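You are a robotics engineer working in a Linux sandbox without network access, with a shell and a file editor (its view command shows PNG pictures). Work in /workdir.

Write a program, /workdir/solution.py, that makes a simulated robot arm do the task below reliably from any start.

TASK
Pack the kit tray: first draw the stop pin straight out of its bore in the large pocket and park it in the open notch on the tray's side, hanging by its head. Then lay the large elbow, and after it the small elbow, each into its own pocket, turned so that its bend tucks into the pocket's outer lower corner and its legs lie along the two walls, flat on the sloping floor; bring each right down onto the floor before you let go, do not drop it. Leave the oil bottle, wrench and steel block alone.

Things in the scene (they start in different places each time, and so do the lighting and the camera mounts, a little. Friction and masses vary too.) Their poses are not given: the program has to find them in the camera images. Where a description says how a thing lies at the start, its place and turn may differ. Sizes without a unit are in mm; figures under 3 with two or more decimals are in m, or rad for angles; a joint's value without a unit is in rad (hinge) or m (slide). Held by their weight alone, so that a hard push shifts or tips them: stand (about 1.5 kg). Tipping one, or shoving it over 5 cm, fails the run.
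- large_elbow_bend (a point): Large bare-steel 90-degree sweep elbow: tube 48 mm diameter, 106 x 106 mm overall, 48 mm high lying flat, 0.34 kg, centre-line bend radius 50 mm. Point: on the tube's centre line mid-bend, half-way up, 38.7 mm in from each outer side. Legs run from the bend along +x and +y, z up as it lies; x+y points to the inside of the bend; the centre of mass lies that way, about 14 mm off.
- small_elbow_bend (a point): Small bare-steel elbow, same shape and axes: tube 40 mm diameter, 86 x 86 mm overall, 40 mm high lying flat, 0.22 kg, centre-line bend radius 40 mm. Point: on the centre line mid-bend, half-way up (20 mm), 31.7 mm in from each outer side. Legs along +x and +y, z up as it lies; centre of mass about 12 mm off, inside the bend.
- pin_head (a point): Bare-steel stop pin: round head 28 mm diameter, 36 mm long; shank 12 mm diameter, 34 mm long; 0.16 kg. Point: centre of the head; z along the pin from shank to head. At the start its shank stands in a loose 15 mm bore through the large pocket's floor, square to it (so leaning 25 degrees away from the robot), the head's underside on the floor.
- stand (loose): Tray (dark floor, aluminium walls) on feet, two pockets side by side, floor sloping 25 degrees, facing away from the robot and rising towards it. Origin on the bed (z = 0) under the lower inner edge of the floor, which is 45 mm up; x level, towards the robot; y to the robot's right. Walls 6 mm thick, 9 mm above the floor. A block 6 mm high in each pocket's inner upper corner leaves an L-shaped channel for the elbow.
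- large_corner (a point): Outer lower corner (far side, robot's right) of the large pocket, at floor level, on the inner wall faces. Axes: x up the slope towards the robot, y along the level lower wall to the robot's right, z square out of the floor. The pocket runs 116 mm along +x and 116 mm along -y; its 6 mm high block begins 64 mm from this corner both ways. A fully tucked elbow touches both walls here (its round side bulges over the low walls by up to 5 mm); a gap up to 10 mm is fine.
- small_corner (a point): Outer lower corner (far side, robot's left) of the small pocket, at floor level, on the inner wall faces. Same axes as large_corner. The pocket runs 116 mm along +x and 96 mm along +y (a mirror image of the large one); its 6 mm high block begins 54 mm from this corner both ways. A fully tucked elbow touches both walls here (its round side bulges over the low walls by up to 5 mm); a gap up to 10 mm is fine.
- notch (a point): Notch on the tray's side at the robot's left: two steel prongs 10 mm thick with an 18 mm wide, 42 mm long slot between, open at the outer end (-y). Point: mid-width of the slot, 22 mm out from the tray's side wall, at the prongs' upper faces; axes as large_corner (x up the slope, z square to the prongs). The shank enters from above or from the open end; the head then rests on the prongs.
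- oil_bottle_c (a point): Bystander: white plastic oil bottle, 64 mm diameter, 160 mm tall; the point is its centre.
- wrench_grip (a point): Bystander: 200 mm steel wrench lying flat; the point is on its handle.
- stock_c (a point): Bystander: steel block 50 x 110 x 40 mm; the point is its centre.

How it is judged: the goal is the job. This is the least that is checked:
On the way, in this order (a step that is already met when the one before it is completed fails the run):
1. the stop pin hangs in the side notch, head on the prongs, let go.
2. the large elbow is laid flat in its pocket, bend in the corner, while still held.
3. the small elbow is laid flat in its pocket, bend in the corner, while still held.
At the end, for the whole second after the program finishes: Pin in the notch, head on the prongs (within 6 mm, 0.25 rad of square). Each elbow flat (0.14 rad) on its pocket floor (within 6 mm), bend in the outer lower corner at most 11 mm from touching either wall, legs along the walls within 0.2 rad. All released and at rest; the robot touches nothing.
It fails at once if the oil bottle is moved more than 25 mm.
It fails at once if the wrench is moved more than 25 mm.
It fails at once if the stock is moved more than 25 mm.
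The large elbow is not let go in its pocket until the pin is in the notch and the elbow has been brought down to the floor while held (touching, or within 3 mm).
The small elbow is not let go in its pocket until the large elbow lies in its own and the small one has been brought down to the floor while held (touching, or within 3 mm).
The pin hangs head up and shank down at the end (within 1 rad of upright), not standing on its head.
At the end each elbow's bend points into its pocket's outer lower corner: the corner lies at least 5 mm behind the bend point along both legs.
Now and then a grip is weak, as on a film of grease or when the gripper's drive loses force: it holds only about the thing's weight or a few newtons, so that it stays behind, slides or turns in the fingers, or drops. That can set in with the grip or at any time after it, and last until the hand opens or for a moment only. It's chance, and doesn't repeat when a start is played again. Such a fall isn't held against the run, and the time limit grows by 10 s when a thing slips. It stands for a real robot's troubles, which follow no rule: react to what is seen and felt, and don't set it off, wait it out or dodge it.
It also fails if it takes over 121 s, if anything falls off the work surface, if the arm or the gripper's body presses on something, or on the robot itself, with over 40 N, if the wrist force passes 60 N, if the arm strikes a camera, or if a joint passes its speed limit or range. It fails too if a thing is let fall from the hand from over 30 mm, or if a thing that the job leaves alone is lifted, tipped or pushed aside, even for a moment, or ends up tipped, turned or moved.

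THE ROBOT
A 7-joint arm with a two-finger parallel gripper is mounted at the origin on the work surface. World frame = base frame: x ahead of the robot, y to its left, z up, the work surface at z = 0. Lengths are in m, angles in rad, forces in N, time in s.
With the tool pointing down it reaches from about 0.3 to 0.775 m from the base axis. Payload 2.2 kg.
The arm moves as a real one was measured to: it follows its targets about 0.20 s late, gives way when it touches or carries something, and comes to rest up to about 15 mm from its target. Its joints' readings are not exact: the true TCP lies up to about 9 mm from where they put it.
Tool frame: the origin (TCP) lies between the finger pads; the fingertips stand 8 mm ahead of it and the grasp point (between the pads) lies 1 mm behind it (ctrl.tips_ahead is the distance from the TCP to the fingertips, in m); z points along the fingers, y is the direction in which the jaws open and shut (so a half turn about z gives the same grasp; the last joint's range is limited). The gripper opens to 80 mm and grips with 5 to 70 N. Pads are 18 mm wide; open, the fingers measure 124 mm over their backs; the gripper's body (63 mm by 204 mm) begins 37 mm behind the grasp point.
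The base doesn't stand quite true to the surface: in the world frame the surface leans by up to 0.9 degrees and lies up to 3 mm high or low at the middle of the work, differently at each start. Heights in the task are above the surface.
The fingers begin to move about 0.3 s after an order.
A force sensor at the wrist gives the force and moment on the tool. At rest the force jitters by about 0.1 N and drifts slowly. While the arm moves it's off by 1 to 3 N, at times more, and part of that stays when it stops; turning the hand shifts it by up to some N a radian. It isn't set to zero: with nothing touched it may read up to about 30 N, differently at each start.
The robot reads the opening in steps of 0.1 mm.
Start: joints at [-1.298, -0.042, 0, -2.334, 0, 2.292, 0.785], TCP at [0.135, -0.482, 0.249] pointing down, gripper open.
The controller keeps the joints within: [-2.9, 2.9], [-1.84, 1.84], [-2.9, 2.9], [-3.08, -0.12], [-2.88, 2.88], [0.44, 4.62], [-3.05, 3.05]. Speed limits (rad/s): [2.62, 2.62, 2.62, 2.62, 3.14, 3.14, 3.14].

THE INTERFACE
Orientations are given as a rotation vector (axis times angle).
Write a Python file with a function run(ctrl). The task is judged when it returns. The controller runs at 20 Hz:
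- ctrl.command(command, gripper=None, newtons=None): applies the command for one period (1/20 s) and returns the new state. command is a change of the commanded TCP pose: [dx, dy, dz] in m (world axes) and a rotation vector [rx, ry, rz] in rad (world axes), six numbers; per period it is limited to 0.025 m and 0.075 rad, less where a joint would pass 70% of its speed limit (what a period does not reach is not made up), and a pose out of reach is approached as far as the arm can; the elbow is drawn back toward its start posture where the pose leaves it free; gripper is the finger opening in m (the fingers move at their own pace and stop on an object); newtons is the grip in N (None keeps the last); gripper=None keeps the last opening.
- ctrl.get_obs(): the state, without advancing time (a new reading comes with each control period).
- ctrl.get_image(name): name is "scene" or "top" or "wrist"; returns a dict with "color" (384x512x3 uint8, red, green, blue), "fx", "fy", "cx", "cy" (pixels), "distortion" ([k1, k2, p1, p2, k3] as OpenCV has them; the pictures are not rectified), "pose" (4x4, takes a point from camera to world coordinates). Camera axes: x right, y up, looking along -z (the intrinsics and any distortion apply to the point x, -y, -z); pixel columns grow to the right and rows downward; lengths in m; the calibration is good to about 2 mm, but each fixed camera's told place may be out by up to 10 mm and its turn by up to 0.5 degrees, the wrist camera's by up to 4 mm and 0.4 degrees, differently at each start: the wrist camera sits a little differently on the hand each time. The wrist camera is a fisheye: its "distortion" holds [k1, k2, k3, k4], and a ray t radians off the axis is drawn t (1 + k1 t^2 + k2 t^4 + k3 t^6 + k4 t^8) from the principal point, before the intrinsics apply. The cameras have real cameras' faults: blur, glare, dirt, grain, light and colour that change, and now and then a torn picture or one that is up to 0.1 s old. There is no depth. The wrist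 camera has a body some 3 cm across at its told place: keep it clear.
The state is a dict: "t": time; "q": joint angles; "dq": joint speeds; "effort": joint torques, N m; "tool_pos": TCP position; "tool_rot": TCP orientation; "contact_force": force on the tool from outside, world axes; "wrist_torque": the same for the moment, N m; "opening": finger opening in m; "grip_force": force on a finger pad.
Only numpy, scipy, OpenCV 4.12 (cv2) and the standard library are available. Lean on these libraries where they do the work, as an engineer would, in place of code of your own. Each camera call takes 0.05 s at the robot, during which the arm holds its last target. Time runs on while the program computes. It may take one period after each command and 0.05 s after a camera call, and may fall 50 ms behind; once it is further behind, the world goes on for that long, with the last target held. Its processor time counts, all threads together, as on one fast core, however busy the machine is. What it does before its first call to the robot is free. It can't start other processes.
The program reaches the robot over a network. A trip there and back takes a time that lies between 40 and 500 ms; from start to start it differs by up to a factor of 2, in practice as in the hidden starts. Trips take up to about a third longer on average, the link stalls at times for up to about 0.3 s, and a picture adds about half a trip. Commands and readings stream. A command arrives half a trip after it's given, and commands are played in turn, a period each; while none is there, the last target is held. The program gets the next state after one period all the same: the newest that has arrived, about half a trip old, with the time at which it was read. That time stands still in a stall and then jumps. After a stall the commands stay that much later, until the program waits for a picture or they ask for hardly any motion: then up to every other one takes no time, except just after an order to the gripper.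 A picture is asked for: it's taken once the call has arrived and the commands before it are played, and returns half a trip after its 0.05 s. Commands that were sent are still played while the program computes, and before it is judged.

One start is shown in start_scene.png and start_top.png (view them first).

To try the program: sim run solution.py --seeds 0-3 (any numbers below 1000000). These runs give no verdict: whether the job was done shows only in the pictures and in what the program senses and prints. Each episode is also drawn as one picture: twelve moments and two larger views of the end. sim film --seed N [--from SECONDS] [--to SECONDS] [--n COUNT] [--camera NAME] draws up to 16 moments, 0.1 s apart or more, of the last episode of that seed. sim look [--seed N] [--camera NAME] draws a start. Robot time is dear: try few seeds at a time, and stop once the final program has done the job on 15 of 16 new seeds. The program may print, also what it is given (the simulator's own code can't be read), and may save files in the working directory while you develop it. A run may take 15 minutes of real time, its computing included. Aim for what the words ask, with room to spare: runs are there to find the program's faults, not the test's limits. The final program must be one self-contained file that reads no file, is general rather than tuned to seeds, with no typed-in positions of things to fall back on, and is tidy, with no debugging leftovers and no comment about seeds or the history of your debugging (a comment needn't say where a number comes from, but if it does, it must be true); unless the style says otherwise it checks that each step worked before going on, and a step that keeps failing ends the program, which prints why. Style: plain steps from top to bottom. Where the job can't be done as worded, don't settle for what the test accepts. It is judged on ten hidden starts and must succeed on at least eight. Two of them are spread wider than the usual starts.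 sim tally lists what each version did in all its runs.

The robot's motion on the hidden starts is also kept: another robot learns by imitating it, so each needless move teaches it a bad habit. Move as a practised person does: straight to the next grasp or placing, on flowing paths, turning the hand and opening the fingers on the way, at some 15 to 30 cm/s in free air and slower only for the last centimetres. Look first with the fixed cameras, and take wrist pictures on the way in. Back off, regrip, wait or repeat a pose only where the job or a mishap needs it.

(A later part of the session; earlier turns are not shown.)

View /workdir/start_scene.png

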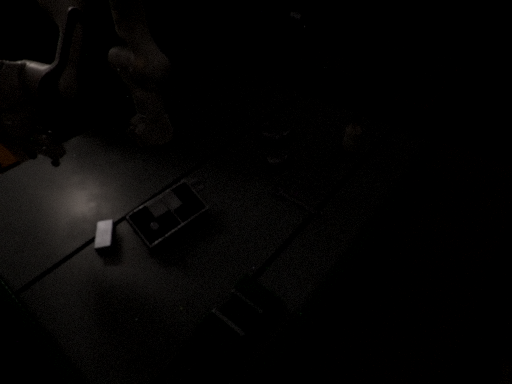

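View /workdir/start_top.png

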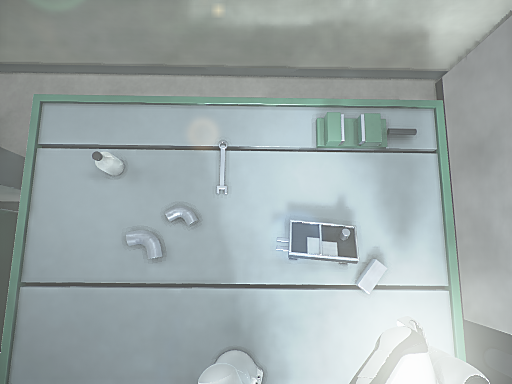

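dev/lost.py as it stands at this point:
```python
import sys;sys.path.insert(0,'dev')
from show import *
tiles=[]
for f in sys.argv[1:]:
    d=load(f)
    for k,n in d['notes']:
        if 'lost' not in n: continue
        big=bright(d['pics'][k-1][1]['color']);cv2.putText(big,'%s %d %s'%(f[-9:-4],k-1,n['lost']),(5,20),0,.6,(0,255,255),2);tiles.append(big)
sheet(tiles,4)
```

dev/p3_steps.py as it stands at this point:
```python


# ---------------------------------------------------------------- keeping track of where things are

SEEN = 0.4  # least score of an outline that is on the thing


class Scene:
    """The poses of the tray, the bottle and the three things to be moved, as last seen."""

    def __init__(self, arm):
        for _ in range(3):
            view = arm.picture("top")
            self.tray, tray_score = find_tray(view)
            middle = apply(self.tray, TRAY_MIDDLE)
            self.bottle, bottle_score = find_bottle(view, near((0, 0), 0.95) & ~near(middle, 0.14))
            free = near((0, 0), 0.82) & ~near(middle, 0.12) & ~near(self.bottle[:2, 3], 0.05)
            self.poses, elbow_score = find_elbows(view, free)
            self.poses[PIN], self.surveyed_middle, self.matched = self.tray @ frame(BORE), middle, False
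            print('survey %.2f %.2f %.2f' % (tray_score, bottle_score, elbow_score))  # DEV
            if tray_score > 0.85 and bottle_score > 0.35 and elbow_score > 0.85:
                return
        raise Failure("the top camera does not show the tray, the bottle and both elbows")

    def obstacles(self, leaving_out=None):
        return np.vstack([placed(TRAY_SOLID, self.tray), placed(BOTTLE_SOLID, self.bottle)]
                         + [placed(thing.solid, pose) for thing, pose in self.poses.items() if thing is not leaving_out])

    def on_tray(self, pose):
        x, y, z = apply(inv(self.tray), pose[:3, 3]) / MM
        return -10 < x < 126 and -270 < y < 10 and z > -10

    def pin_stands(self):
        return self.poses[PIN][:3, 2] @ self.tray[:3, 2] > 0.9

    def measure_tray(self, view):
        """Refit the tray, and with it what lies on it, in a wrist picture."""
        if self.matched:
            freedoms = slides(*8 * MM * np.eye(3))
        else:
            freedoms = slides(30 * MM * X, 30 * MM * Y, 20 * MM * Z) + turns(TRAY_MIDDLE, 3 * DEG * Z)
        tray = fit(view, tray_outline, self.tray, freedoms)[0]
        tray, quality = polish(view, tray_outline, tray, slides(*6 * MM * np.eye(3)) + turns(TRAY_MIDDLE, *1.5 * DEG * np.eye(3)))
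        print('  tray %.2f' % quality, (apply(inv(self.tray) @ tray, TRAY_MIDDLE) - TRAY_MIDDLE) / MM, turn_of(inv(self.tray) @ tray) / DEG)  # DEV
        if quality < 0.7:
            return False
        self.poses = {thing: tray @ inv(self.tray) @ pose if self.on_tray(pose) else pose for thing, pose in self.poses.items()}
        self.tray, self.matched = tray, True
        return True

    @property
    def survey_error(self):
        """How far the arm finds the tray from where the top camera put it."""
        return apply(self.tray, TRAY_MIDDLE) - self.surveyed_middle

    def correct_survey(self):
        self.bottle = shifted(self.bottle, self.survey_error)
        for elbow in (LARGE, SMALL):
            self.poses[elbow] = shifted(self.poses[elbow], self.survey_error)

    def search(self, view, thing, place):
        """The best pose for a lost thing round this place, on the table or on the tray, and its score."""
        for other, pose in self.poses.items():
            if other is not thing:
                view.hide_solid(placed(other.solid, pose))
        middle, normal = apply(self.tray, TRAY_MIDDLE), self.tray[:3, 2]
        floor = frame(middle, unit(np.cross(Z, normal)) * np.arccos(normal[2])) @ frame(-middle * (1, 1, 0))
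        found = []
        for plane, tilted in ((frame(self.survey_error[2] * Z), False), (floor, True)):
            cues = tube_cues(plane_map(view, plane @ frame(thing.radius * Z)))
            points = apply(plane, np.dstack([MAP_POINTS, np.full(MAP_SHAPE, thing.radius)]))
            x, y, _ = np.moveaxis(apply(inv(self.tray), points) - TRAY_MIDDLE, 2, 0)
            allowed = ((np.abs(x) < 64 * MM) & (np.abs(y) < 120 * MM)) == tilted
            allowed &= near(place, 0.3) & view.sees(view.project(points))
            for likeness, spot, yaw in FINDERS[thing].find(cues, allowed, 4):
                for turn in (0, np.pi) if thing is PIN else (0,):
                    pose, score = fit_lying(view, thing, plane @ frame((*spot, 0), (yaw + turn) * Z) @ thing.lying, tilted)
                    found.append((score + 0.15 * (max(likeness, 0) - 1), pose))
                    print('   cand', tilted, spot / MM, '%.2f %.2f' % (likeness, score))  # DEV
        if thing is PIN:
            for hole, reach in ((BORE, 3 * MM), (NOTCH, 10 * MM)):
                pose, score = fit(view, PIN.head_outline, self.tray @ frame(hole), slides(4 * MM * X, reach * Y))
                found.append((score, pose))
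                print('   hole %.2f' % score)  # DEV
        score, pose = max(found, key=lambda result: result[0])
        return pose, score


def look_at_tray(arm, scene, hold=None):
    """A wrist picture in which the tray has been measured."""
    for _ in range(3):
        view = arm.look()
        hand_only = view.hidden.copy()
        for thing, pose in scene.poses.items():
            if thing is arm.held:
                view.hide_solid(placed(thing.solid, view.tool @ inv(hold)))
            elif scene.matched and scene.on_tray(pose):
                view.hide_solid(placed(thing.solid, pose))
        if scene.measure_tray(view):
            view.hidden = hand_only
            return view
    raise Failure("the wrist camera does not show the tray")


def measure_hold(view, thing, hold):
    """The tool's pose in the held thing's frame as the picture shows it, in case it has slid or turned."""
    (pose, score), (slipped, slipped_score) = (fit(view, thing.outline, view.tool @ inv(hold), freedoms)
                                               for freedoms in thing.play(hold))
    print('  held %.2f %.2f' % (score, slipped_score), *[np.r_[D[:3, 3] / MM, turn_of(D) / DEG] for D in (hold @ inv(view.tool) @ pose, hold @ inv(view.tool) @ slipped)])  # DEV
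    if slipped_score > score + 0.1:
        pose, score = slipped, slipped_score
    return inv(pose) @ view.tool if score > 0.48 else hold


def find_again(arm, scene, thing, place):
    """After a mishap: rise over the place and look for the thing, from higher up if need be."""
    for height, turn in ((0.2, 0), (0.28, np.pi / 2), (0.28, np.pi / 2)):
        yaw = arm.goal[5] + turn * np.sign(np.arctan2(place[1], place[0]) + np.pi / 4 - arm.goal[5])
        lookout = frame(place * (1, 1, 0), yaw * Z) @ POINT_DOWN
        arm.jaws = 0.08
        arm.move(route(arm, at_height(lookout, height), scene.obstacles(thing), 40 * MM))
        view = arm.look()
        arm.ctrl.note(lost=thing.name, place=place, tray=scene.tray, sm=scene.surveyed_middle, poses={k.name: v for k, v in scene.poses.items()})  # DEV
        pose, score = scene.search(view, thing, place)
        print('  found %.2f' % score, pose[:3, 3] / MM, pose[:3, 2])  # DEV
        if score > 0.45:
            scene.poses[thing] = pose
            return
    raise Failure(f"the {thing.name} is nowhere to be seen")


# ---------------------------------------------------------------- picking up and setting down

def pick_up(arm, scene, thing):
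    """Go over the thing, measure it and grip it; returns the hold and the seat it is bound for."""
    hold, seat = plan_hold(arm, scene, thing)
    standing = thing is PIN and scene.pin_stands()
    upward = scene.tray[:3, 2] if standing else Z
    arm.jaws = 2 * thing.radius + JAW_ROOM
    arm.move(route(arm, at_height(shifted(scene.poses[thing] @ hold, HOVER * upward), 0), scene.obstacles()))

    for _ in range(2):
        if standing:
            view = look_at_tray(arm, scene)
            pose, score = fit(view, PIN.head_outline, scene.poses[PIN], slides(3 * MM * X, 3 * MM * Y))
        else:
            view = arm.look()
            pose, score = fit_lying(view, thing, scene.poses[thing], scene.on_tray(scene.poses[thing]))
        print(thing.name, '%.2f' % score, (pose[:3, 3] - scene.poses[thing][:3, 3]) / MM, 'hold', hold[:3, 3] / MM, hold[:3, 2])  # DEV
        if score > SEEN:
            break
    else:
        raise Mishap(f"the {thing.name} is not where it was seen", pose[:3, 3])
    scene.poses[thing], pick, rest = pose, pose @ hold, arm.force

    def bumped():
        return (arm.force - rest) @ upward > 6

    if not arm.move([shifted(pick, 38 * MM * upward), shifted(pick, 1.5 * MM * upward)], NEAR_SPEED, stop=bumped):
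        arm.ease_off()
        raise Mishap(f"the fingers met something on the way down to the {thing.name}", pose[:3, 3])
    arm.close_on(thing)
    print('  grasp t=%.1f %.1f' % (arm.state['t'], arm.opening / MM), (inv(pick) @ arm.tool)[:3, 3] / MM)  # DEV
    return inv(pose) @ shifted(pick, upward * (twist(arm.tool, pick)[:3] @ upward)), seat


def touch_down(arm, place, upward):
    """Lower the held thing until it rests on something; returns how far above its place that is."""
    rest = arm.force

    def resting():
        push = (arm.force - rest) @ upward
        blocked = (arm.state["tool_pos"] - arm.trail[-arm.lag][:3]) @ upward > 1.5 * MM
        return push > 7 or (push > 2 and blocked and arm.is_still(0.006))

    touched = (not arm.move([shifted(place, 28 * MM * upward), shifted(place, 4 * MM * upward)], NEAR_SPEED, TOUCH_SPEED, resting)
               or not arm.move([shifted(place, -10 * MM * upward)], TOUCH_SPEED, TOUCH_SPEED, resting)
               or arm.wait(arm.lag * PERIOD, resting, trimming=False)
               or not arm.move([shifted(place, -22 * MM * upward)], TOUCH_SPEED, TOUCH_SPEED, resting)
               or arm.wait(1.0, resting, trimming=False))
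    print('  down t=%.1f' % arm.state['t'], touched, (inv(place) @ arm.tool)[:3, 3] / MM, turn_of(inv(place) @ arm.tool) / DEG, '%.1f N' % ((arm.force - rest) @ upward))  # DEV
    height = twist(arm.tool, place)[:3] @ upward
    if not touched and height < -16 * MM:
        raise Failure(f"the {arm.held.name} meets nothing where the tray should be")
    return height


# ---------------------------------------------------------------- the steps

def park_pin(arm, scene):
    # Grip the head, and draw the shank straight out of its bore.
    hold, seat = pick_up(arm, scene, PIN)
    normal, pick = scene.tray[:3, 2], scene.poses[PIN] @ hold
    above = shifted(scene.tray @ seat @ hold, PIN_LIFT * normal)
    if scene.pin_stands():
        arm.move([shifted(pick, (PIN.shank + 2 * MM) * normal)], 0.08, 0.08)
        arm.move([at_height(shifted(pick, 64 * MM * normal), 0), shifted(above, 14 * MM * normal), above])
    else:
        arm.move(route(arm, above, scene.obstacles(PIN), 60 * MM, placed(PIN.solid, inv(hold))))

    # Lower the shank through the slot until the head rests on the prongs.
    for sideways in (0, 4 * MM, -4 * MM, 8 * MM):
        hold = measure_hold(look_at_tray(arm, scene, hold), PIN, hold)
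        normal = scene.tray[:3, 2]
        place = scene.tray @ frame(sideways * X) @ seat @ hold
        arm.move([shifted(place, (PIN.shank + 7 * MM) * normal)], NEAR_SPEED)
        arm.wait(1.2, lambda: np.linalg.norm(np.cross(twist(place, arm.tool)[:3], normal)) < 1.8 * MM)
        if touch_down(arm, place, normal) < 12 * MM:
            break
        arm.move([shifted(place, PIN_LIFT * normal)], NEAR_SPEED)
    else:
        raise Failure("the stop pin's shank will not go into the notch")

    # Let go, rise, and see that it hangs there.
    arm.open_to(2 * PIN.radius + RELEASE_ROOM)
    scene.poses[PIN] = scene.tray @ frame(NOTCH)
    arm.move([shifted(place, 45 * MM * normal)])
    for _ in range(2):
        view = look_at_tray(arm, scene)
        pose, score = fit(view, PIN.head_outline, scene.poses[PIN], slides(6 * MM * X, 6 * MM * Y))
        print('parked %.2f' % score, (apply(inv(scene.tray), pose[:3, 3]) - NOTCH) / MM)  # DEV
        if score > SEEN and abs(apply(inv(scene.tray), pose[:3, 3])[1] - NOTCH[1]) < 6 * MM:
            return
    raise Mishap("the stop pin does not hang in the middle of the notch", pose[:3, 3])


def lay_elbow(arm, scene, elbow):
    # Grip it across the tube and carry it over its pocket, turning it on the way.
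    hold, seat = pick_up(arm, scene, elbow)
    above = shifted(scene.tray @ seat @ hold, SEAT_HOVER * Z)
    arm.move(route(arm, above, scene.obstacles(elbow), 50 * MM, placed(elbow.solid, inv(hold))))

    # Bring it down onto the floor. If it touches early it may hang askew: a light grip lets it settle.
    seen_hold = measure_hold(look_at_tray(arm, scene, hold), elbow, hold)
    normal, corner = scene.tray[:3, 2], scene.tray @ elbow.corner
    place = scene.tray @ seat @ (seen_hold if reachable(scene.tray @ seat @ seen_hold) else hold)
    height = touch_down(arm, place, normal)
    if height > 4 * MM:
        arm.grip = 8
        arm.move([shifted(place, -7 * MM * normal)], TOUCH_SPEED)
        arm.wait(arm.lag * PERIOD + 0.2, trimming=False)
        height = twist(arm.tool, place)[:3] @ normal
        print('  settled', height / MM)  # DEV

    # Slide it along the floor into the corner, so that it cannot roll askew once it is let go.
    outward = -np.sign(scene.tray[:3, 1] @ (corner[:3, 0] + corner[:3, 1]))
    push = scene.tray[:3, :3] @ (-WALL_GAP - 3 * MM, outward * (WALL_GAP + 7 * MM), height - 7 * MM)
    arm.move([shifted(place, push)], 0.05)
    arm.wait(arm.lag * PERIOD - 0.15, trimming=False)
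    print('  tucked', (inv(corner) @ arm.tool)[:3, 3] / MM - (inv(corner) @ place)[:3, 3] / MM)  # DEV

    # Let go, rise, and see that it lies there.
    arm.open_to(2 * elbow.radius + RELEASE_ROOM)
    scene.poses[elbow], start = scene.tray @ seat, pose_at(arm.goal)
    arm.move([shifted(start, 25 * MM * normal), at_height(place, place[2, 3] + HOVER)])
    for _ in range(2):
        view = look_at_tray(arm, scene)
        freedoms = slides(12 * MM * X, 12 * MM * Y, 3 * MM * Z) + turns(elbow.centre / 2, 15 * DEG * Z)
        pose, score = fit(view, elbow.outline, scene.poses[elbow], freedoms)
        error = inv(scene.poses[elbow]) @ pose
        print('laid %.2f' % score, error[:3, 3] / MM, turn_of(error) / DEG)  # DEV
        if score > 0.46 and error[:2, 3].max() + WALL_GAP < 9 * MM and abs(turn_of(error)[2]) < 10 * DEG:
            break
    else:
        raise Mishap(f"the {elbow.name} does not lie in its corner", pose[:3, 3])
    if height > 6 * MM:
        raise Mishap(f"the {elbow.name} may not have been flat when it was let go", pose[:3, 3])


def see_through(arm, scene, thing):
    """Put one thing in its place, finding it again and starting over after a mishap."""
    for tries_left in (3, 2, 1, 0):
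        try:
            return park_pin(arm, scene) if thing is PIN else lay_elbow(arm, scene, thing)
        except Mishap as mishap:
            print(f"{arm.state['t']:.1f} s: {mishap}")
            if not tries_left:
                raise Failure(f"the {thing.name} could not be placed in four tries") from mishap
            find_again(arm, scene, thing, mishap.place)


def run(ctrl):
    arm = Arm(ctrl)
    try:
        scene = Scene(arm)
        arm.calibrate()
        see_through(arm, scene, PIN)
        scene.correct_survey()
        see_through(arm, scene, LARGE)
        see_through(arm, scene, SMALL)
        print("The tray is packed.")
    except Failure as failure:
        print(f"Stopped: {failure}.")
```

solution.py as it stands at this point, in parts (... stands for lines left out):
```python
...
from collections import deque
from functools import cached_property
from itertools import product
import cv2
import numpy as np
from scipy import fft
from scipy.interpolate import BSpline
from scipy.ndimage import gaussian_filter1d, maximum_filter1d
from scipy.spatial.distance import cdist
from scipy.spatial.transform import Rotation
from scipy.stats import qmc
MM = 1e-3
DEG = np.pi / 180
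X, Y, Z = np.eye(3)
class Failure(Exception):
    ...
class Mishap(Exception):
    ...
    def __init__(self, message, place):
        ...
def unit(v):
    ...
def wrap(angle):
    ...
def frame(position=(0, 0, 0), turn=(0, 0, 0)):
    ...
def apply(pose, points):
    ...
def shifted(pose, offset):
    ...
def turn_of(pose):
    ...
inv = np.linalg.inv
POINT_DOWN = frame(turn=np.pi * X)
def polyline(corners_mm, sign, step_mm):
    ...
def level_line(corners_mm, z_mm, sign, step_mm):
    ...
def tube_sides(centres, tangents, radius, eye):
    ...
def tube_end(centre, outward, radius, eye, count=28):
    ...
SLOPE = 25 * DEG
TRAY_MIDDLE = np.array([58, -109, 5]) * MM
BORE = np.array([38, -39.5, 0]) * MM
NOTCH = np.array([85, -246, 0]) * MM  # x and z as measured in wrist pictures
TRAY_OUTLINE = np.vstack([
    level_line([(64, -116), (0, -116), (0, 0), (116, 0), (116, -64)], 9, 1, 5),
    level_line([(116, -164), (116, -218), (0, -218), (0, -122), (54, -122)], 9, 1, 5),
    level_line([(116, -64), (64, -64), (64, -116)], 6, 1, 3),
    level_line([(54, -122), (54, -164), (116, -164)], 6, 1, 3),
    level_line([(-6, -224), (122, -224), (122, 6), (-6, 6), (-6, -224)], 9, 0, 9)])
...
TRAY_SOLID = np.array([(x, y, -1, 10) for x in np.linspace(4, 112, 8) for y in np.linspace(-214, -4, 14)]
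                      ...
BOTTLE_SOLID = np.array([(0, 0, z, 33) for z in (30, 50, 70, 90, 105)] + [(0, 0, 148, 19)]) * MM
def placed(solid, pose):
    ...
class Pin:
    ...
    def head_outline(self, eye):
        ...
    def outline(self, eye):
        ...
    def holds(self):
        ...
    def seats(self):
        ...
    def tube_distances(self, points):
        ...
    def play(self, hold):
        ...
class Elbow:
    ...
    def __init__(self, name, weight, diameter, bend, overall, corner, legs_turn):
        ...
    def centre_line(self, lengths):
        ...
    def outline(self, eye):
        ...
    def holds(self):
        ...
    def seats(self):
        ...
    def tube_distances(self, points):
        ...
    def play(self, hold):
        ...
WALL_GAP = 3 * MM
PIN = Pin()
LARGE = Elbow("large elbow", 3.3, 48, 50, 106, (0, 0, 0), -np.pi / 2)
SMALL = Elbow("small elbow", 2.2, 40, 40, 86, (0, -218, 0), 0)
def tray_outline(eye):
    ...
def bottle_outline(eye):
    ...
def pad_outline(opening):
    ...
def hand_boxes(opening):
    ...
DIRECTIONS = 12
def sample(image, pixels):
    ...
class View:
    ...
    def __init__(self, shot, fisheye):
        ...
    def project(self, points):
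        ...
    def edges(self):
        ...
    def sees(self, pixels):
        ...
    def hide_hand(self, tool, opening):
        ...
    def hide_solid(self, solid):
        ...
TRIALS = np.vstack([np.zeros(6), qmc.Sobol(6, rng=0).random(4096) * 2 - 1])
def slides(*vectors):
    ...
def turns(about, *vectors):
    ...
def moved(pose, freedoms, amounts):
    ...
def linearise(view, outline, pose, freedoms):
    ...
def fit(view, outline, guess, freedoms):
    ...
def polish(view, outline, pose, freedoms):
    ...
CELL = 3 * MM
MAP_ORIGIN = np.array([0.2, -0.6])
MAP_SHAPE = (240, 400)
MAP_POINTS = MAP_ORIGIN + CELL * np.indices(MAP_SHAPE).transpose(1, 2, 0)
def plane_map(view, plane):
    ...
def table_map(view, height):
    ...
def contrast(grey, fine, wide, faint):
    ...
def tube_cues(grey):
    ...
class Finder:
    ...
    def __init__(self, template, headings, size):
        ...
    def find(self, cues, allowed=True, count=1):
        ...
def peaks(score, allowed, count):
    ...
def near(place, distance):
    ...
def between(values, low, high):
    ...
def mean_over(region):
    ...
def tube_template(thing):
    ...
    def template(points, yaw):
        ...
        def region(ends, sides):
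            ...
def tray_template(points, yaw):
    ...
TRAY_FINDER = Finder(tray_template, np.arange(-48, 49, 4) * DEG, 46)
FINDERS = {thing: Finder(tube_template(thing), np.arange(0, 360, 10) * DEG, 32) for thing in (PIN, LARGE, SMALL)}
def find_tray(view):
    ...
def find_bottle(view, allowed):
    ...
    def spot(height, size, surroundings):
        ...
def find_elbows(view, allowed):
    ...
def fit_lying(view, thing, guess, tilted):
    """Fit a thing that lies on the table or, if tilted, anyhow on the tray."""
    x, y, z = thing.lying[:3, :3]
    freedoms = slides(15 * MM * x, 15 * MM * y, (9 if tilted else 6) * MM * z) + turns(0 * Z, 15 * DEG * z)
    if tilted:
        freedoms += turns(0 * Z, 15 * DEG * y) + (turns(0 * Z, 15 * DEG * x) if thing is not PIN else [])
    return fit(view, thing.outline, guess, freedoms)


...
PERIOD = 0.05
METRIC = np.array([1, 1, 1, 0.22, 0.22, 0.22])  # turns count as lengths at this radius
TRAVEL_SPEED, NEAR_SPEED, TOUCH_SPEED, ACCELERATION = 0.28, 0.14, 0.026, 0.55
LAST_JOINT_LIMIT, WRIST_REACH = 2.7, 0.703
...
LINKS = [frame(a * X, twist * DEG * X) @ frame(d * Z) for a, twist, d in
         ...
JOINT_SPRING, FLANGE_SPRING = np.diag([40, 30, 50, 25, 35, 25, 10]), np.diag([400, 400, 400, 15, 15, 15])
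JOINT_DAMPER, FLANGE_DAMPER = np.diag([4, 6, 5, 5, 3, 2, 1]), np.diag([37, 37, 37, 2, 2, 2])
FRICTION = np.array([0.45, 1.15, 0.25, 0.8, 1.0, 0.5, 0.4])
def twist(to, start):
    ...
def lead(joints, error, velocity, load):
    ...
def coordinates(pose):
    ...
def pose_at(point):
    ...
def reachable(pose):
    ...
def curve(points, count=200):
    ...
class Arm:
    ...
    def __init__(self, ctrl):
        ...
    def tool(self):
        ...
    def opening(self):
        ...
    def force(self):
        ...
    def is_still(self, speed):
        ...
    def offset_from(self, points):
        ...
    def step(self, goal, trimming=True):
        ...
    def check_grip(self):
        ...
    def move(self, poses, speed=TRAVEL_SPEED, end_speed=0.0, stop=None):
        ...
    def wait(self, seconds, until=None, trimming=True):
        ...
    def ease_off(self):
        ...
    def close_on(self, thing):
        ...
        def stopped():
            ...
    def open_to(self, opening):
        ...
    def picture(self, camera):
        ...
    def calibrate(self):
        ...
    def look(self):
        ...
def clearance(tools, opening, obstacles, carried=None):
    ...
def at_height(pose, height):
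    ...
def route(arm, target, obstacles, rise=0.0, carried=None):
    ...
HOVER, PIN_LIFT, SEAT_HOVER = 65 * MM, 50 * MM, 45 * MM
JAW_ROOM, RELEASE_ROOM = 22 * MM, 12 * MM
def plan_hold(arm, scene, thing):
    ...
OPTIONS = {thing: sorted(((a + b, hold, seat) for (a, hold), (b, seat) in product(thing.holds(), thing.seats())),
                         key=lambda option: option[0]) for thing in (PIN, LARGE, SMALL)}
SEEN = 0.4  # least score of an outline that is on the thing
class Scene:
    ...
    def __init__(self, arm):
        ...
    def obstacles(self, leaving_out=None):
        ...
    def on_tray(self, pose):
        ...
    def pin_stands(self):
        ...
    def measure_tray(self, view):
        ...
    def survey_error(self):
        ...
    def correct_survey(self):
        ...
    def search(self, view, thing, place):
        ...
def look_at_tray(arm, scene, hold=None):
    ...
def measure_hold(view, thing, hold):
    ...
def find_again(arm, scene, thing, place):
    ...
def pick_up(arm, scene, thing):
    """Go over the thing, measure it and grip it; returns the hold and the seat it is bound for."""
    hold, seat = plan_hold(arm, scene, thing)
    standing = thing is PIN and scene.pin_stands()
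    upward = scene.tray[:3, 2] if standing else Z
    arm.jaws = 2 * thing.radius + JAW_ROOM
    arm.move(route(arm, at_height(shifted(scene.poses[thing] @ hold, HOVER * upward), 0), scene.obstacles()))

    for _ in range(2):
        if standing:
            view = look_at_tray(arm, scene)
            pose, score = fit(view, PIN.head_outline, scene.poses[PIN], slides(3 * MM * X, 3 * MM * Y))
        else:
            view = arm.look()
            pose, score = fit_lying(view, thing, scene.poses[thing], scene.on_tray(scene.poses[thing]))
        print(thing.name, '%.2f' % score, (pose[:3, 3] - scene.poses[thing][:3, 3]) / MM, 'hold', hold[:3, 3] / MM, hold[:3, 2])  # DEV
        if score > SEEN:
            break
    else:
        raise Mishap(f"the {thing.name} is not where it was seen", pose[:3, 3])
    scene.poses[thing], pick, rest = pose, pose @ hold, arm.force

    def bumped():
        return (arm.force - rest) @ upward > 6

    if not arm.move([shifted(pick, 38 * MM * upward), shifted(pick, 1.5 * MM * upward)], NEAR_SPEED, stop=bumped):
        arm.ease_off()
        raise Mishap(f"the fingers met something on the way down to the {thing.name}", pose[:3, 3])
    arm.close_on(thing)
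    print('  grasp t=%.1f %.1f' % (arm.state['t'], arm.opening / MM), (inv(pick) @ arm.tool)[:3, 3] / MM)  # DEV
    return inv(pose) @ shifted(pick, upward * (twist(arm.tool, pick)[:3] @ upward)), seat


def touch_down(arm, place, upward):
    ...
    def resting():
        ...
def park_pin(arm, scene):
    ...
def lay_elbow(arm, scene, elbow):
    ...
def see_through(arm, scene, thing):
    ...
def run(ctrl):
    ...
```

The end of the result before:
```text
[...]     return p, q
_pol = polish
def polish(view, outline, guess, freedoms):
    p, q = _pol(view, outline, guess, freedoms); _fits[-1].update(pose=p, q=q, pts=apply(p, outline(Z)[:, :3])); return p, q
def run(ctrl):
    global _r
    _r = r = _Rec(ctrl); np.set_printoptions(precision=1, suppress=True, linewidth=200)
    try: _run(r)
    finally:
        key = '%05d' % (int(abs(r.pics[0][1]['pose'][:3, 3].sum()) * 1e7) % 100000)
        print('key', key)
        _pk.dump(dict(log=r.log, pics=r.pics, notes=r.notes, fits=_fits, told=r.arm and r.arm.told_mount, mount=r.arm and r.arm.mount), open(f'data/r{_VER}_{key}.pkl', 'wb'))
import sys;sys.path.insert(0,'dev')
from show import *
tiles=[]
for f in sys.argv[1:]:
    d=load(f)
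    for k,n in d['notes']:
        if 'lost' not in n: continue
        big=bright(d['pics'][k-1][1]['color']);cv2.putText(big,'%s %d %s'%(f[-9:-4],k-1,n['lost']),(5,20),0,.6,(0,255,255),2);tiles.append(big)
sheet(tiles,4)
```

```bash
cd /workdir && ls data/*.pkl; cat dev/show.py; python3 dev/lost.py data/rd_*.pkl
```

View /workdir/pics/m.png

```text
data/c0_0.pkl
data/c0_1.pkl
data/ex1.pkl
data/gt.pkl
data/lab.pkl
data/ra_48823.pkl
data/ra_79067.pkl
data/rb_13354.pkl
data/rb_20770.pkl
data/rb_23058.pkl
data/rb_54916.pkl
data/rb_64198.pkl
data/rb_65773.pkl
data/rb_68557.pkl
data/rb_80771.pkl
data/rc_21401.pkl
data/rc_48823.pkl
data/rc_49280.pkl
data/rc_64198.pkl
data/rd_13354.pkl
data/rd_20770.pkl
data/rd_80771.pkl
import sys,pickle;sys.path.insert(0,'dev')
from p1_vision import *
def load(f):
    d=pickle.load(open(f,'rb')); return d
def wview(d,k):
    n,im,o,_=d['pics'][k]; v=View(im,n=='wrist')
    if n=='wrist' and d['told'] is not None:
        tool=v.pose@inv(d['told']); v.pose=tool@d['mount']; v.hide_hand(tool,o['opening'])
    return v
def sheet(tiles,cols,f='pics/m.png'):
    tiles=list(tiles)
    while len(tiles)%cols: tiles.append(0*tiles[0])
    cv2.imwrite(f,np.vstack([np.hstack(tiles[i:i+cols]) for i in range(0,len(tiles),cols)]))
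def bright(im):
    im=im[:,:,::-1].astype(np.float32); return np.uint8(np.clip(im*125/np.median(im),0,255)).copy()
def dots(big,v,P,c,k=1):
    for u in v.project(P[:,:3]): cv2.circle(big,tuple(np.int32(((u+.5)*k-.5)*4)),3,c,-1,shift=2)
if __name__=='__main__':
    tiles=[]
    for f in sys.argv[1:]:
        d=load(f)
        for k,(n,im,o,_) in enumerate(d['pics']):
            v=wview(d,k); big=bright(im['color'])
            for i,r in enumerate([r for r in d['fits'] if r['pic']==k]):
                v.pose=r['cam']; dots(big,v,r['pts'][::2],[(0,0,255),(0,255,0),(255,0,0),(0,255,255)][i%4]); cv2.putText(big,'%.2f'%r['q'],(130+55*i,20),0,.6,(0,0,255),2)
            cv2.putText(big,'%d t=%.1f'%(k,o['t']),(5,20),0,.6,(0,255,255),2); tiles.append(big)
    sheet(tiles,4)
```

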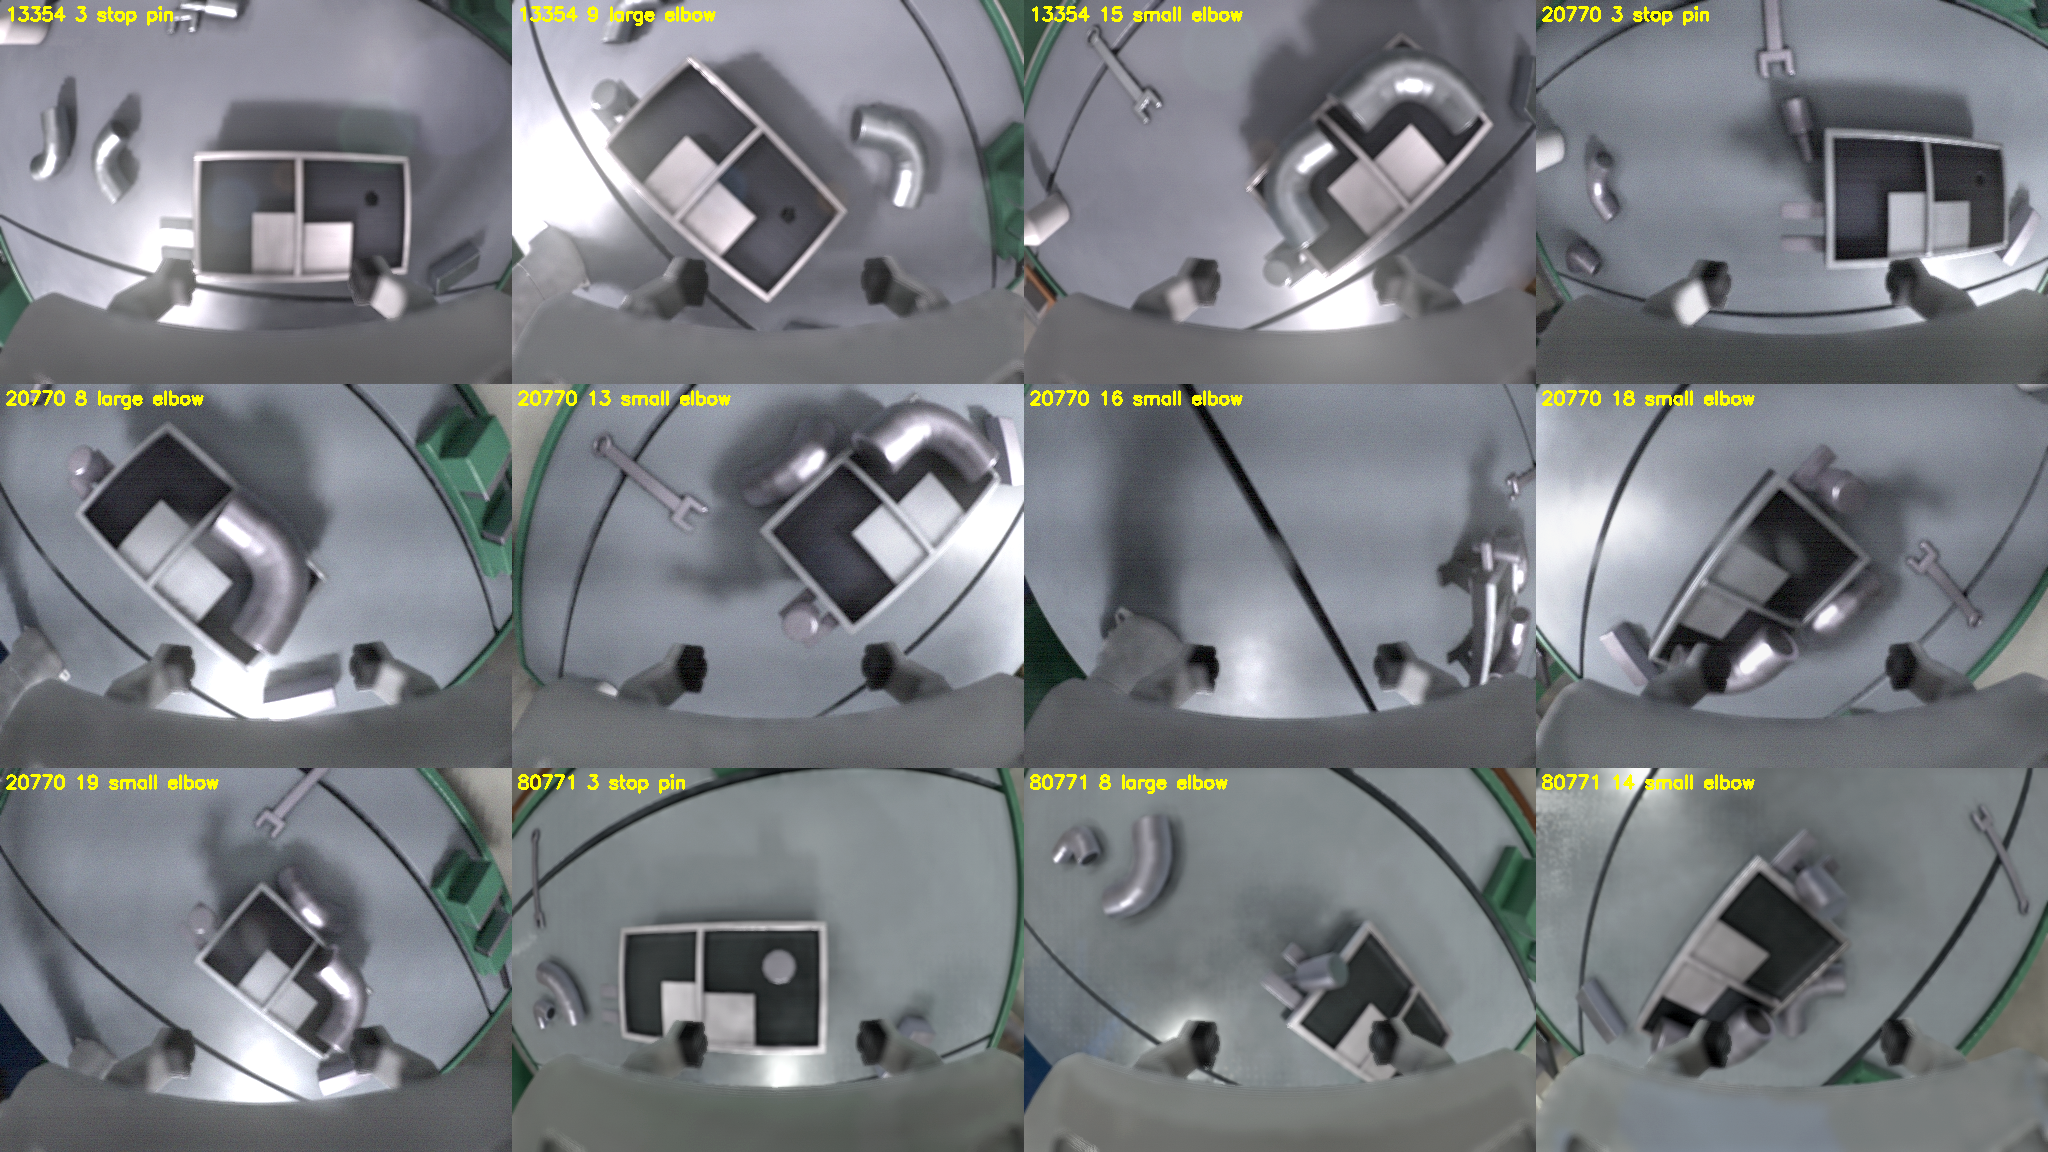

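```bash
cd /workdir && cat > dev/srch.py <<'E'
import sys,pickle;sys.path.insert(0,'dev');sys.path.insert(0,'.')
import show, time
from solution import *
np.set_printoptions(precision=0,suppress=True)
T={t.name:t for t in (PIN,LARGE,SMALL)}
tiles=[]
for f in sys.argv[1:]:
    d=show.load(f)
    for k,n in d['notes']:
        if 'lost' not in n: continue
        nm,im,o,_=d['pics'][k-1]; v=View(im,True); tool=v.pose@inv(d['told']); v.pose=tool@d['mount']; v.hide_hand(tool,o['opening'])
        s=Scene.__new__(Scene); s.tray=n['tray']; s.surveyed_middle=n['sm']; s.poses={T[a]:b for a,b in n['poses'].items()}; s.matched=True
        print(f[-9:-4],k-1,n['lost'],n['place']/MM); t=time.process_time()
        p,q=s.search(v,T[n['lost']],n['place']); print('  => %.2f'%q,p[:3,3]/MM,100*p[:3,2],'%.2fs'%(time.process_time()-t))
        big=show.bright(im['color']); th=T[n['lost']]
        show.dots(big,v,apply(p,th.outline(apply(inv(p),v.pose[:3,3]))[:,:3]),(0,0,255))
        cv2.putText(big,'%s %d %s %.2f'%(f[-9:-4],k-1,n['lost'],q),(5,20),0,.6,(0,255,255),2);tiles.append(big)
show.sheet(tiles,4)
E
python3 dev/srch.py data/rd_*.pkl
```

```text
13354 3 stop pin [510. -65. 153.]
   cand False [695.  30.] 2.03 0.71
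   cand False [695.  30.] 2.03 0.59
   cand False [ 350. -174.] 1.83 0.49
   cand False [ 350. -174.] 1.83 0.51
   cand False [350.  90.] 1.53 0.40
   cand False [350.  90.] 1.53 0.57
   cand False [323.  -9.] 1.46 0.47
   cand False [323.  -9.] 1.46 0.47
   cand True [506. -93.] 1.33 0.45
   cand True [506. -93.] 1.33 0.52
   cand True [ 440. -144.] 1.24 0.50
   cand True [ 440. -144.] 1.24 0.46
   cand True [ 521. -210.] 1.15 0.46
   cand True [ 521. -210.] 1.15 0.40
   cand True [410. -36.] 1.11 0.43
   cand True [410. -36.] 1.11 0.46
   hole 0.32
   hole 0.44
  => 0.86 [705.  25.  16.] [-24. -97.   0.] 2.18s
13354 9 large elbow [ 519. -146.  171.]
   cand False [ 656. -213.] 1.68 0.55
   cand False [ 395. -195.] 0.83 0.37
   cand False [446.  96.] 0.78 0.40
   cand False [ 443. -255.] 0.74 0.39
   cand True [467. -81.] 0.83 0.56
   cand True [ 500. -141.] 0.71 0.59
   cand True [ 434. -150.] 0.61 0.56
   cand True [419. -48.] 0.58 0.34
  => 0.65 [ 658. -207.   27.] [  0.   0. 100.] 1.53s
13354 15 small elbow [500. -26.  76.]
   cand False [791. -21.] 1.00 0.52
   cand False [299.  99.] 0.90 0.41
   cand False [326.   6.] 0.90 0.41
   cand False [464.  12.] 0.83 0.42
   cand True [497. -30.] 1.51 0.62
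   cand True [ 422. -147.] 0.89 0.57
   cand True [407.   3.] 0.80 0.33
   cand True [ 470. -111.] 0.76 0.43
  => 0.70 [505. -25.  80.] [35.  6. 93.] 1.53s
20770 3 stop pin [555. -62. 153.]
   cand False [599. -60.] 1.63 0.54
   cand False [599. -60.] 1.63 0.45
   cand False [ 407. -141.] 1.48 0.44
   cand False [ 407. -141.] 1.48 0.49
   cand False [725. -39.] 1.46 0.54
   cand False [725. -39.] 1.46 0.47
   cand False [ 590. -123.] 1.36 0.54
   cand False [ 590. -123.] 1.36 0.47
   cand True [ 596. -117.] 1.45 0.56
   cand True [ 596. -117.] 1.45 0.46
   cand True [ 563. -183.] 1.27 0.43
   cand True [ 563. -183.] 1.27 0.48
   cand True [ 560. -303.] 1.22 0.39
   cand True [ 560. -303.] 1.22 0.44
   cand True [ 506. -135.] 1.06 0.41
   cand True [ 506. -135.] 1.06 0.40
   hole 0.37
   hole 0.42
  => 0.64 [598. -61.  18.] [98. 18.  0.] 2.13s
20770 8 large elbow [ 557. -263.  139.]
   cand False [ 788. -216.] 1.15 0.50
   cand False [ 389. -237.] 0.99 0.41
   cand False [ 347. -318.] 0.99 0.28
   cand False [ 521. -315.] 0.90 0.35
   cand True [ 557. -264.] 1.42 0.56
   cand True [ 503. -168.] 0.81 0.43
   cand True [ 515. -222.] 0.71 0.38
   cand True [ 560. -159.] 0.49 0.51
  => 0.62 [ 568. -265.   87.] [45. -7. 89.] 1.73s
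20770 13 small elbow [566. -69. 157.]
   cand False [ 608. -135.] 0.82 0.41
   cand False [ 794. -144.] 0.79 0.42
   cand False [296.  24.] 0.77 0.72
   cand False [ 746. -111.] 0.69 0.35
   cand True [ 488. -138.] 0.83 0.48
   cand True [ 470. -222.] 0.70 0.53
   cand True [ 545. -144.] 0.61 0.51
   cand True [ 599. -201.] 0.48 0.47
  => 0.69 [290.  30.  26.] [  0.   0. 100.] 1.61s
20770 16 small elbow [298.  31.  26.]
   cand False [ 299. -117.] 0.66 0.36
   cand False [ 305. -222.] 0.64 0.48
   cand False [515. -42.] 0.55 0.28
   cand False [350. -90.] 0.54 0.32
   cand True [ 551. -129.] 0.54 0.58
   cand True [482. -87.] 0.28 0.55
   cand True [ 200. -600.] -inf 0.00
   cand True [ 200. -600.] -inf 0.00
  => 0.51 [ 560. -123.   84.] [ 48. -15.  87.] 1.37s
20770 18 small elbow [ 558. -135.   82.]
   cand False [ 740. -117.] 0.74 0.36
   cand False [668.   3.] 0.73 0.35
   cand False [ 365. -195.] 0.73 0.31
   cand False [ 782. -225.] 0.71 0.46
   cand True [ 476. -183.] 0.77 0.41
   cand True [ 575. -132.] 0.59 0.44
   cand True [ 482. -126.] 0.45 0.47
   cand True [ 467. -297.] 0.35 0.50
  => 0.42 [ 789. -210.   25.] [  0.   0. 100.] 1.71s
20770 19 small elbow [ 558. -135.   82.]
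   cand False [ 794. -228.] 0.82 0.36
   cand False [ 614. -138.] 0.77 0.42
   cand False [ 713. -123.] 0.61 0.35
   cand False [ 647. -294.] 0.61 0.34
   cand True [ 485. -138.] 0.82 0.44
   cand True [ 470. -231.] 0.81 0.49
   cand True [ 542. -144.] 0.74 0.51
   cand True [ 602. -138.] 0.54 0.37
  => 0.47 [ 550. -145.   97.] [43.  4. 90.] 1.68s
80771 3 stop pin [ 585. -330.  105.]
   cand False [ 356. -318.] 1.44 0.32
   cand False [ 356. -318.] 1.44 0.41
   cand False [ 365. -261.] 1.42 0.34
   cand False [ 365. -261.] 1.42 0.41
   cand False [467. -63.] 1.42 0.51
   cand False [467. -63.] 1.42 0.61
   cand False [ 428. -225.] 1.41 0.47
   cand False [ 428. -225.] 1.41 0.52
   cand True [ 542. -210.] 1.47 0.73
   cand True [ 542. -210.] 1.47 0.40
   cand True [ 593. -258.] 1.20 0.39
   cand True [ 593. -258.] 1.20 0.48
   cand True [ 485. -354.] 1.13 0.45
   cand True [ 485. -354.] 1.13 0.41
   cand True [ 608. -336.] 1.12 0.43
   cand True [ 608. -336.] 1.12 0.43
   hole 0.81
   hole 0.37
  => 0.81 [ 567. -329.   70.] [42. -6. 91.] 2.07s
80771 8 large elbow [ 579. -105.  186.]
   cand False [569.  78.] 0.98 0.50
   cand False [416. -30.] 0.87 0.27
   cand False [ 578. -390.] 0.67 0.47
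   cand False [797. -75.] 0.65 0.41
   cand True [ 584. -195.] 0.67 0.51
   cand True [ 527. -237.] 0.51 0.44
   cand True [ 617. -300.] 0.43 0.36
   cand True [ 593. -378.] 0.40 0.23
  => 0.50 [565.  84.  35.] [  0.   0. 100.] 1.45s
80771 14 small elbow [ 611. -188.  127.]
   cand False [788.   3.] 0.75 0.36
   cand False [ 650. -249.] 0.69 0.52
   cand False [ 800. -279.] 0.69 0.73
   cand False [ 791. -150.] 0.64 0.31
   cand True [ 515. -189.] 0.87 0.53
   cand True [ 629. -237.] 0.74 0.47
   cand True [ 554. -228.] 0.74 0.57
   cand True [ 497. -276.] 0.52 0.49
  => 0.69 [ 800. -278.   29.] [  0.   0. 100.] 1.53s
```

```bash
cd /workdir && python3 - <<'E'
import re
p='dev/p3_steps.py'; s=open(p).read()
a=s.index("    def search(self"); b=s.index("def look_at_tray")
s=s[:a]+'''    def search(self, view, thing, place):
        """The best pose for a lost thing round this place, on the tray or on the table, and its score."""
        for other, pose in self.poses.items():
            if other is not thing:
                view.hide_solid(placed(other.solid, pose))
        found = [(None, 0.0)]
        if thing is PIN:
            found += [fit(view, PIN.head_outline, self.tray @ frame(hole), slides(4 * MM * X, reach * Y))
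                      for hole, reach in ((BORE, 3 * MM), (NOTCH, 10 * MM))]
        middle, normal = apply(self.tray, TRAY_MIDDLE), self.tray[:3, 2]
        floor = frame(middle, unit(np.cross(Z, normal)) * np.arccos(normal[2])) @ frame(-middle * (1, 1, 0))
        table = frame(self.survey_error[2] * Z)
        for plane, tilted, least_likeness in ((floor, True, 1.1), (table, False, 0.85)):
            cues = tube_cues(plane_map(view, plane @ frame(thing.radius * Z)))
            points = apply(plane, np.dstack([MAP_POINTS, np.full(MAP_SHAPE, thing.radius)]))
            x, y, _ = np.moveaxis(apply(inv(self.tray), points) - TRAY_MIDDLE, 2, 0)
            allowed = ((np.abs(x) < 64 * MM) & (np.abs(y) < 120 * MM)) == tilted
            allowed &= near(place, 0.25) & near((0, 0), 0.77) & view.sees(view.project(points))
            for likeness, spot, yaw in FINDERS[thing].find(cues, allowed, 3):
                if likeness < least_likeness:
                    break
                for turn in (0, np.pi) if thing is PIN else (0,):
                    pose, score = fit_lying(view, thing, plane @ frame((*spot, 0), (yaw + turn) * Z) @ thing.lying, tilted)
                    in_sight = view.sees(view.project(apply(pose, thing.solid[:, :3]))).mean()
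                    found.append((pose, score * min(1, in_sight + 0.3) + 0.15 * (likeness - 1)))
                    print('   cand', tilted, spot / MM, '%.2f %.2f %.2f' % (likeness, score, in_sight))  # DEV
        return max(found, key=lambda result: result[1])


'''+s[b:]
a=s.index("def find_again"); b=s.index("        arm.jaws = 0.08")
s=s[:a]+'''def find_again(arm, scene, thing, place):
    """After a mishap: look for the thing over this place, then past the tray's low edge, then from higher up."""
    downhill = -unit(scene.tray[:3, 0] * (1, 1, 0))
    for height, beyond, turn in ((0.2, 0, 0), (0.2, 0.1, np.pi / 2), (0.28, 0, np.pi / 2)):
        yaw = arm.goal[5] + turn * np.sign(np.arctan2(place[1], place[0]) + np.pi / 4 - arm.goal[5])
        lookout = frame(place * (1, 1, 0) + beyond * downhill, yaw * Z) @ POINT_DOWN
'''+s[b:]
s=s.replace("print('  found %.2f' % score, pose[:3, 3] / MM, pose[:3, 2])  # DEV","print('  found %.2f' % score, score and (pose[:3, 3] / MM, pose[:3, 2]))  # DEV")
s=s.replace("if score > 0.45:\n            scene.poses","if score > 0.47:\n            scene.poses")
open(p,'w').write(s)
p='dev/srch.py'; s=open(p).read()
s=s.replace("n['place']); print(","n['place']); p=np.eye(4) if p is None else p; print(");open(p,'w').write(s)
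E
sh dev/build.sh e; python3 dev/srch.py data/rd_*.pkl
```

```text
13354 3 stop pin [510. -65. 153.]
   cand True [506. -93.] 1.33 0.45 1.00
   cand True [506. -93.] 1.33 0.52 1.00
   cand True [ 440. -144.] 1.24 0.50 1.00
   cand True [ 440. -144.] 1.24 0.46 1.00
   cand True [ 521. -210.] 1.15 0.46 1.00
   cand True [ 521. -210.] 1.15 0.40 1.00
   cand False [695.  30.] 2.03 0.71 0.33
   cand False [695.  30.] 2.03 0.59 1.00
   cand False [ 350. -174.] 1.83 0.49 1.00
   cand False [ 350. -174.] 1.83 0.51 1.00
   cand False [350.  90.] 1.53 0.40 1.00
   cand False [350.  90.] 1.53 0.57 0.00
  => 0.75 [696.  29.  14.] [23. 97.  0.] 1.84s
13354 9 large elbow [ 519. -146.  171.]
   cand False [ 656. -213.] 1.68 0.55 1.00
  => 0.65 [ 658. -207.   27.] [  0.   0. 100.] 0.81s
13354 15 small elbow [500. -26.  76.]
   cand True [497. -30.] 1.51 0.62 1.00
   cand False [299.  99.] 0.90 0.41 0.91
   cand False [326.   6.] 0.90 0.41 1.00
  => 0.70 [505. -25.  80.] [35.  6. 93.] 1.27s
20770 3 stop pin [555. -62. 153.]
   cand True [ 596. -117.] 1.45 0.56 1.00
   cand True [ 596. -117.] 1.45 0.46 1.00
   cand True [ 563. -183.] 1.27 0.43 1.00
   cand True [ 563. -183.] 1.27 0.48 1.00
   cand True [ 560. -303.] 1.22 0.39 1.00
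   cand True [ 560. -303.] 1.22 0.44 1.00
   cand False [599. -60.] 1.63 0.54 1.00
   cand False [599. -60.] 1.63 0.45 1.00
   cand False [ 407. -141.] 1.48 0.44 1.00
   cand False [ 407. -141.] 1.48 0.49 1.00
   cand False [725. -39.] 1.46 0.54 0.83
   cand False [725. -39.] 1.46 0.47 0.83
  => 0.64 [598. -61.  18.] [98. 18.  0.] 1.81s
20770 8 large elbow [ 557. -263.  139.]
   cand True [ 557. -264.] 1.42 0.56 1.00
   cand False [ 389. -237.] 0.99 0.41 1.00
   cand False [ 347. -318.] 0.99 0.28 1.00
   cand False [ 521. -315.] 0.90 0.35 1.00
  => 0.62 [ 568. -265.   87.] [45. -7. 89.] 1.28s
20770 13 small elbow [566. -69. 157.]
  => 0.00 [0. 0. 0.] [  0.   0. 100.] 0.39s
20770 16 small elbow [298.  31.  26.]
  => 0.00 [0. 0. 0.] [  0.   0. 100.] 0.14s
20770 18 small elbow [ 558. -135.   82.]
  => 0.00 [0. 0. 0.] [  0.   0. 100.] 0.14s
20770 19 small elbow [ 558. -135.   82.]
  => 0.00 [0. 0. 0.] [  0.   0. 100.] 0.14s
80771 3 stop pin [ 585. -330.  105.]
   cand True [ 542. -210.] 1.47 0.73 0.50
   cand True [ 542. -210.] 1.47 0.40 0.67
   cand True [ 593. -258.] 1.20 0.39 1.00
   cand True [ 593. -258.] 1.20 0.48 1.00
   cand True [ 485. -354.] 1.13 0.45 1.00
   cand True [ 485. -354.] 1.13 0.41 1.00
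   cand False [ 356. -318.] 1.44 0.32 0.67
   cand False [ 356. -318.] 1.44 0.41 0.83
   cand False [ 365. -261.] 1.42 0.34 0.83
   cand False [ 365. -261.] 1.42 0.41 0.83
   cand False [ 428. -225.] 1.41 0.47 1.00
   cand False [ 428. -225.] 1.41 0.52 1.00
  => 0.81 [ 567. -329.   70.] [42. -6. 91.] 1.72s
80771 8 large elbow [ 579. -105.  186.]
   cand False [569.  78.] 0.98 0.50 1.00
   cand False [416. -30.] 0.87 0.27 0.73
  => 0.50 [565.  84.  35.] [  0.   0. 100.] 0.82s
80771 14 small elbow [ 611. -188.  127.]
  => 0.00 [0. 0. 0.] [  0.   0. 100.] 0.41s
```

```bash
cd /workdir && python3 - <<'E'
p='dev/p3_steps.py'; s=open(p).read()
a=s.index("                if likeness < least_likeness:"); b=s.index("        return max(found, key")
s=s[:a]+'''                likeness -= 0.45 * (thing is PIN)  # many things look a little like so plain a shape
                if likeness > least_likeness:
                    pose, score = fit_lying(view, thing, plane @ frame((*spot, 0), yaw * Z) @ thing.lying, tilted)
                    in_sight = view.sees(view.project(apply(pose, thing.solid[:, :3]))).mean()
                    found.append((pose, score * min(1, in_sight + 0.5) + 0.15 * (likeness - 1)))
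                    print('   cand', tilted, spot / MM, '%.2f %.2f %.2f' % (likeness, score, in_sight))  # DEV
'''+s[b:]
a=s.index("    hold, seat = plan_hold(arm, scene, thing)\n    standing"); b=s.index("    def bumped")
s=s[:a]+'''    standing = thing is PIN and scene.pin_stands()
    upward = scene.tray[:3, 2] if standing else Z
    arm.jaws = 2 * thing.radius + JAW_ROOM
    for _ in range(2):
        hold, seat = plan_hold(arm, scene, thing)
        expected = scene.poses[thing]
        arm.move(route(arm, at_height(shifted(expected @ hold, HOVER * upward), 0), scene.obstacles()))
        if standing:
            view = look_at_tray(arm, scene)
            pose, score = fit(view, PIN.head_outline, scene.poses[PIN], slides(3 * MM * X, 3 * MM * Y))
        else:
            pose, score = fit_lying(arm.look(), thing, expected, scene.on_tray(expected))
        print(thing.name, '%.2f' % score, (pose[:3, 3] - scene.poses[thing][:3, 3]) / MM, 'hold', hold[:3, 3] / MM, hold[:3, 2])  # DEV
        if score > SEEN:
            scene.poses[thing] = pose
            if pose[:3, 2] @ expected[:3, 2] > 0:  # else the pin lies the other way round and needs another hold
                break
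    else:
        raise Mishap(f"the {thing.name} is not where it was seen", pose[:3, 3])
    pick, rest = pose @ hold, arm.force

'''+s[b:]
open(p,'w').write(s)
p='dev/p1_vision.py'; s=open(p).read()
s=s.replace('''    """Fit a thing that lies on the table or, if tilted, anyhow on the tray."""''','''    """Fit a thing that lies on the table or, if tilted, anyhow on the tray; the pin is tried both ways round."""''')
s=s.replace('''    return fit(view, thing.outline, guess, freedoms)
''','''    guesses = [guess, guess @ frame(turn=np.pi * X)] if thing is PIN else [guess]
    return max((fit(view, thing.outline, pose, freedoms) for pose in guesses), key=lambda result: result[1])
''')
open(p,'w').write(s)
E
cat > dev/build.sh <<'E'
cd /workdir; cat dev/p1_vision.py dev/p2_motion.py dev/p3_steps.py > dev/full.py; grep -v '# DEV' dev/full.py > solution.py
(cat dev/full.py; echo "_VER='$1'; _DROP=${2:-None}"; cat dev/rec.py) > dev/try.py
E
sed -i 's/from solution import/from full import/' dev/srch.py
sh dev/build.sh e; python3 dev/srch.py data/rd_*.pkl | grep -v cand; awk 'length>120{print FILENAME": "FNR": "length}' solution.py; python3 -m pyflakes solution.py
```

```text
13354 3 stop pin [510. -65. 153.]
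  => 0.68 [705.  25.  16.] [-24. -97.   0.] 1.15s
13354 9 large elbow [ 519. -146.  171.]
  => 0.65 [ 658. -207.   27.] [  0.   0. 100.] 0.82s
13354 15 small elbow [500. -26.  76.]
  => 0.70 [505. -25.  80.] [35.  6. 93.] 1.29s
20770 3 stop pin [555. -62. 153.]
  => 0.57 [598. -61.  18.] [98. 18.  0.] 1.26s
20770 8 large elbow [ 557. -263.  139.]
  => 0.62 [ 568. -265.   87.] [45. -7. 89.] 1.23s
20770 13 small elbow [566. -69. 157.]
  => 0.00 [0. 0. 0.] [  0.   0. 100.] 0.39s
20770 16 small elbow [298.  31.  26.]
  => 0.00 [0. 0. 0.] [  0.   0. 100.] 0.14s
20770 18 small elbow [ 558. -135.   82.]
  => 0.00 [0. 0. 0.] [  0.   0. 100.] 0.14s
20770 19 small elbow [ 558. -135.   82.]
  => 0.00 [0. 0. 0.] [  0.   0. 100.] 0.14s
80771 3 stop pin [ 585. -330.  105.]
  => 0.81 [ 567. -329.   70.] [42. -6. 91.] 1.18s
80771 8 large elbow [ 579. -105.  186.]
  => 0.50 [565.  84.  35.] [  0.   0. 100.] 0.85s
80771 14 small elbow [ 611. -188.  127.]
  => 0.00 [0. 0. 0.] [  0.   0. 100.] 0.41s
solution.py: 302: 131
solution.py: 379: 124
solution.py: 409: 121
solution.py: 456: 123
solution.py: 545: 125
solution.py: 572: 122
solution.py: 847: 121
solution.py: 890: 121
solution.py: 906: 130
solution.py: 909: 128
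solution.py: 1034: 130
```

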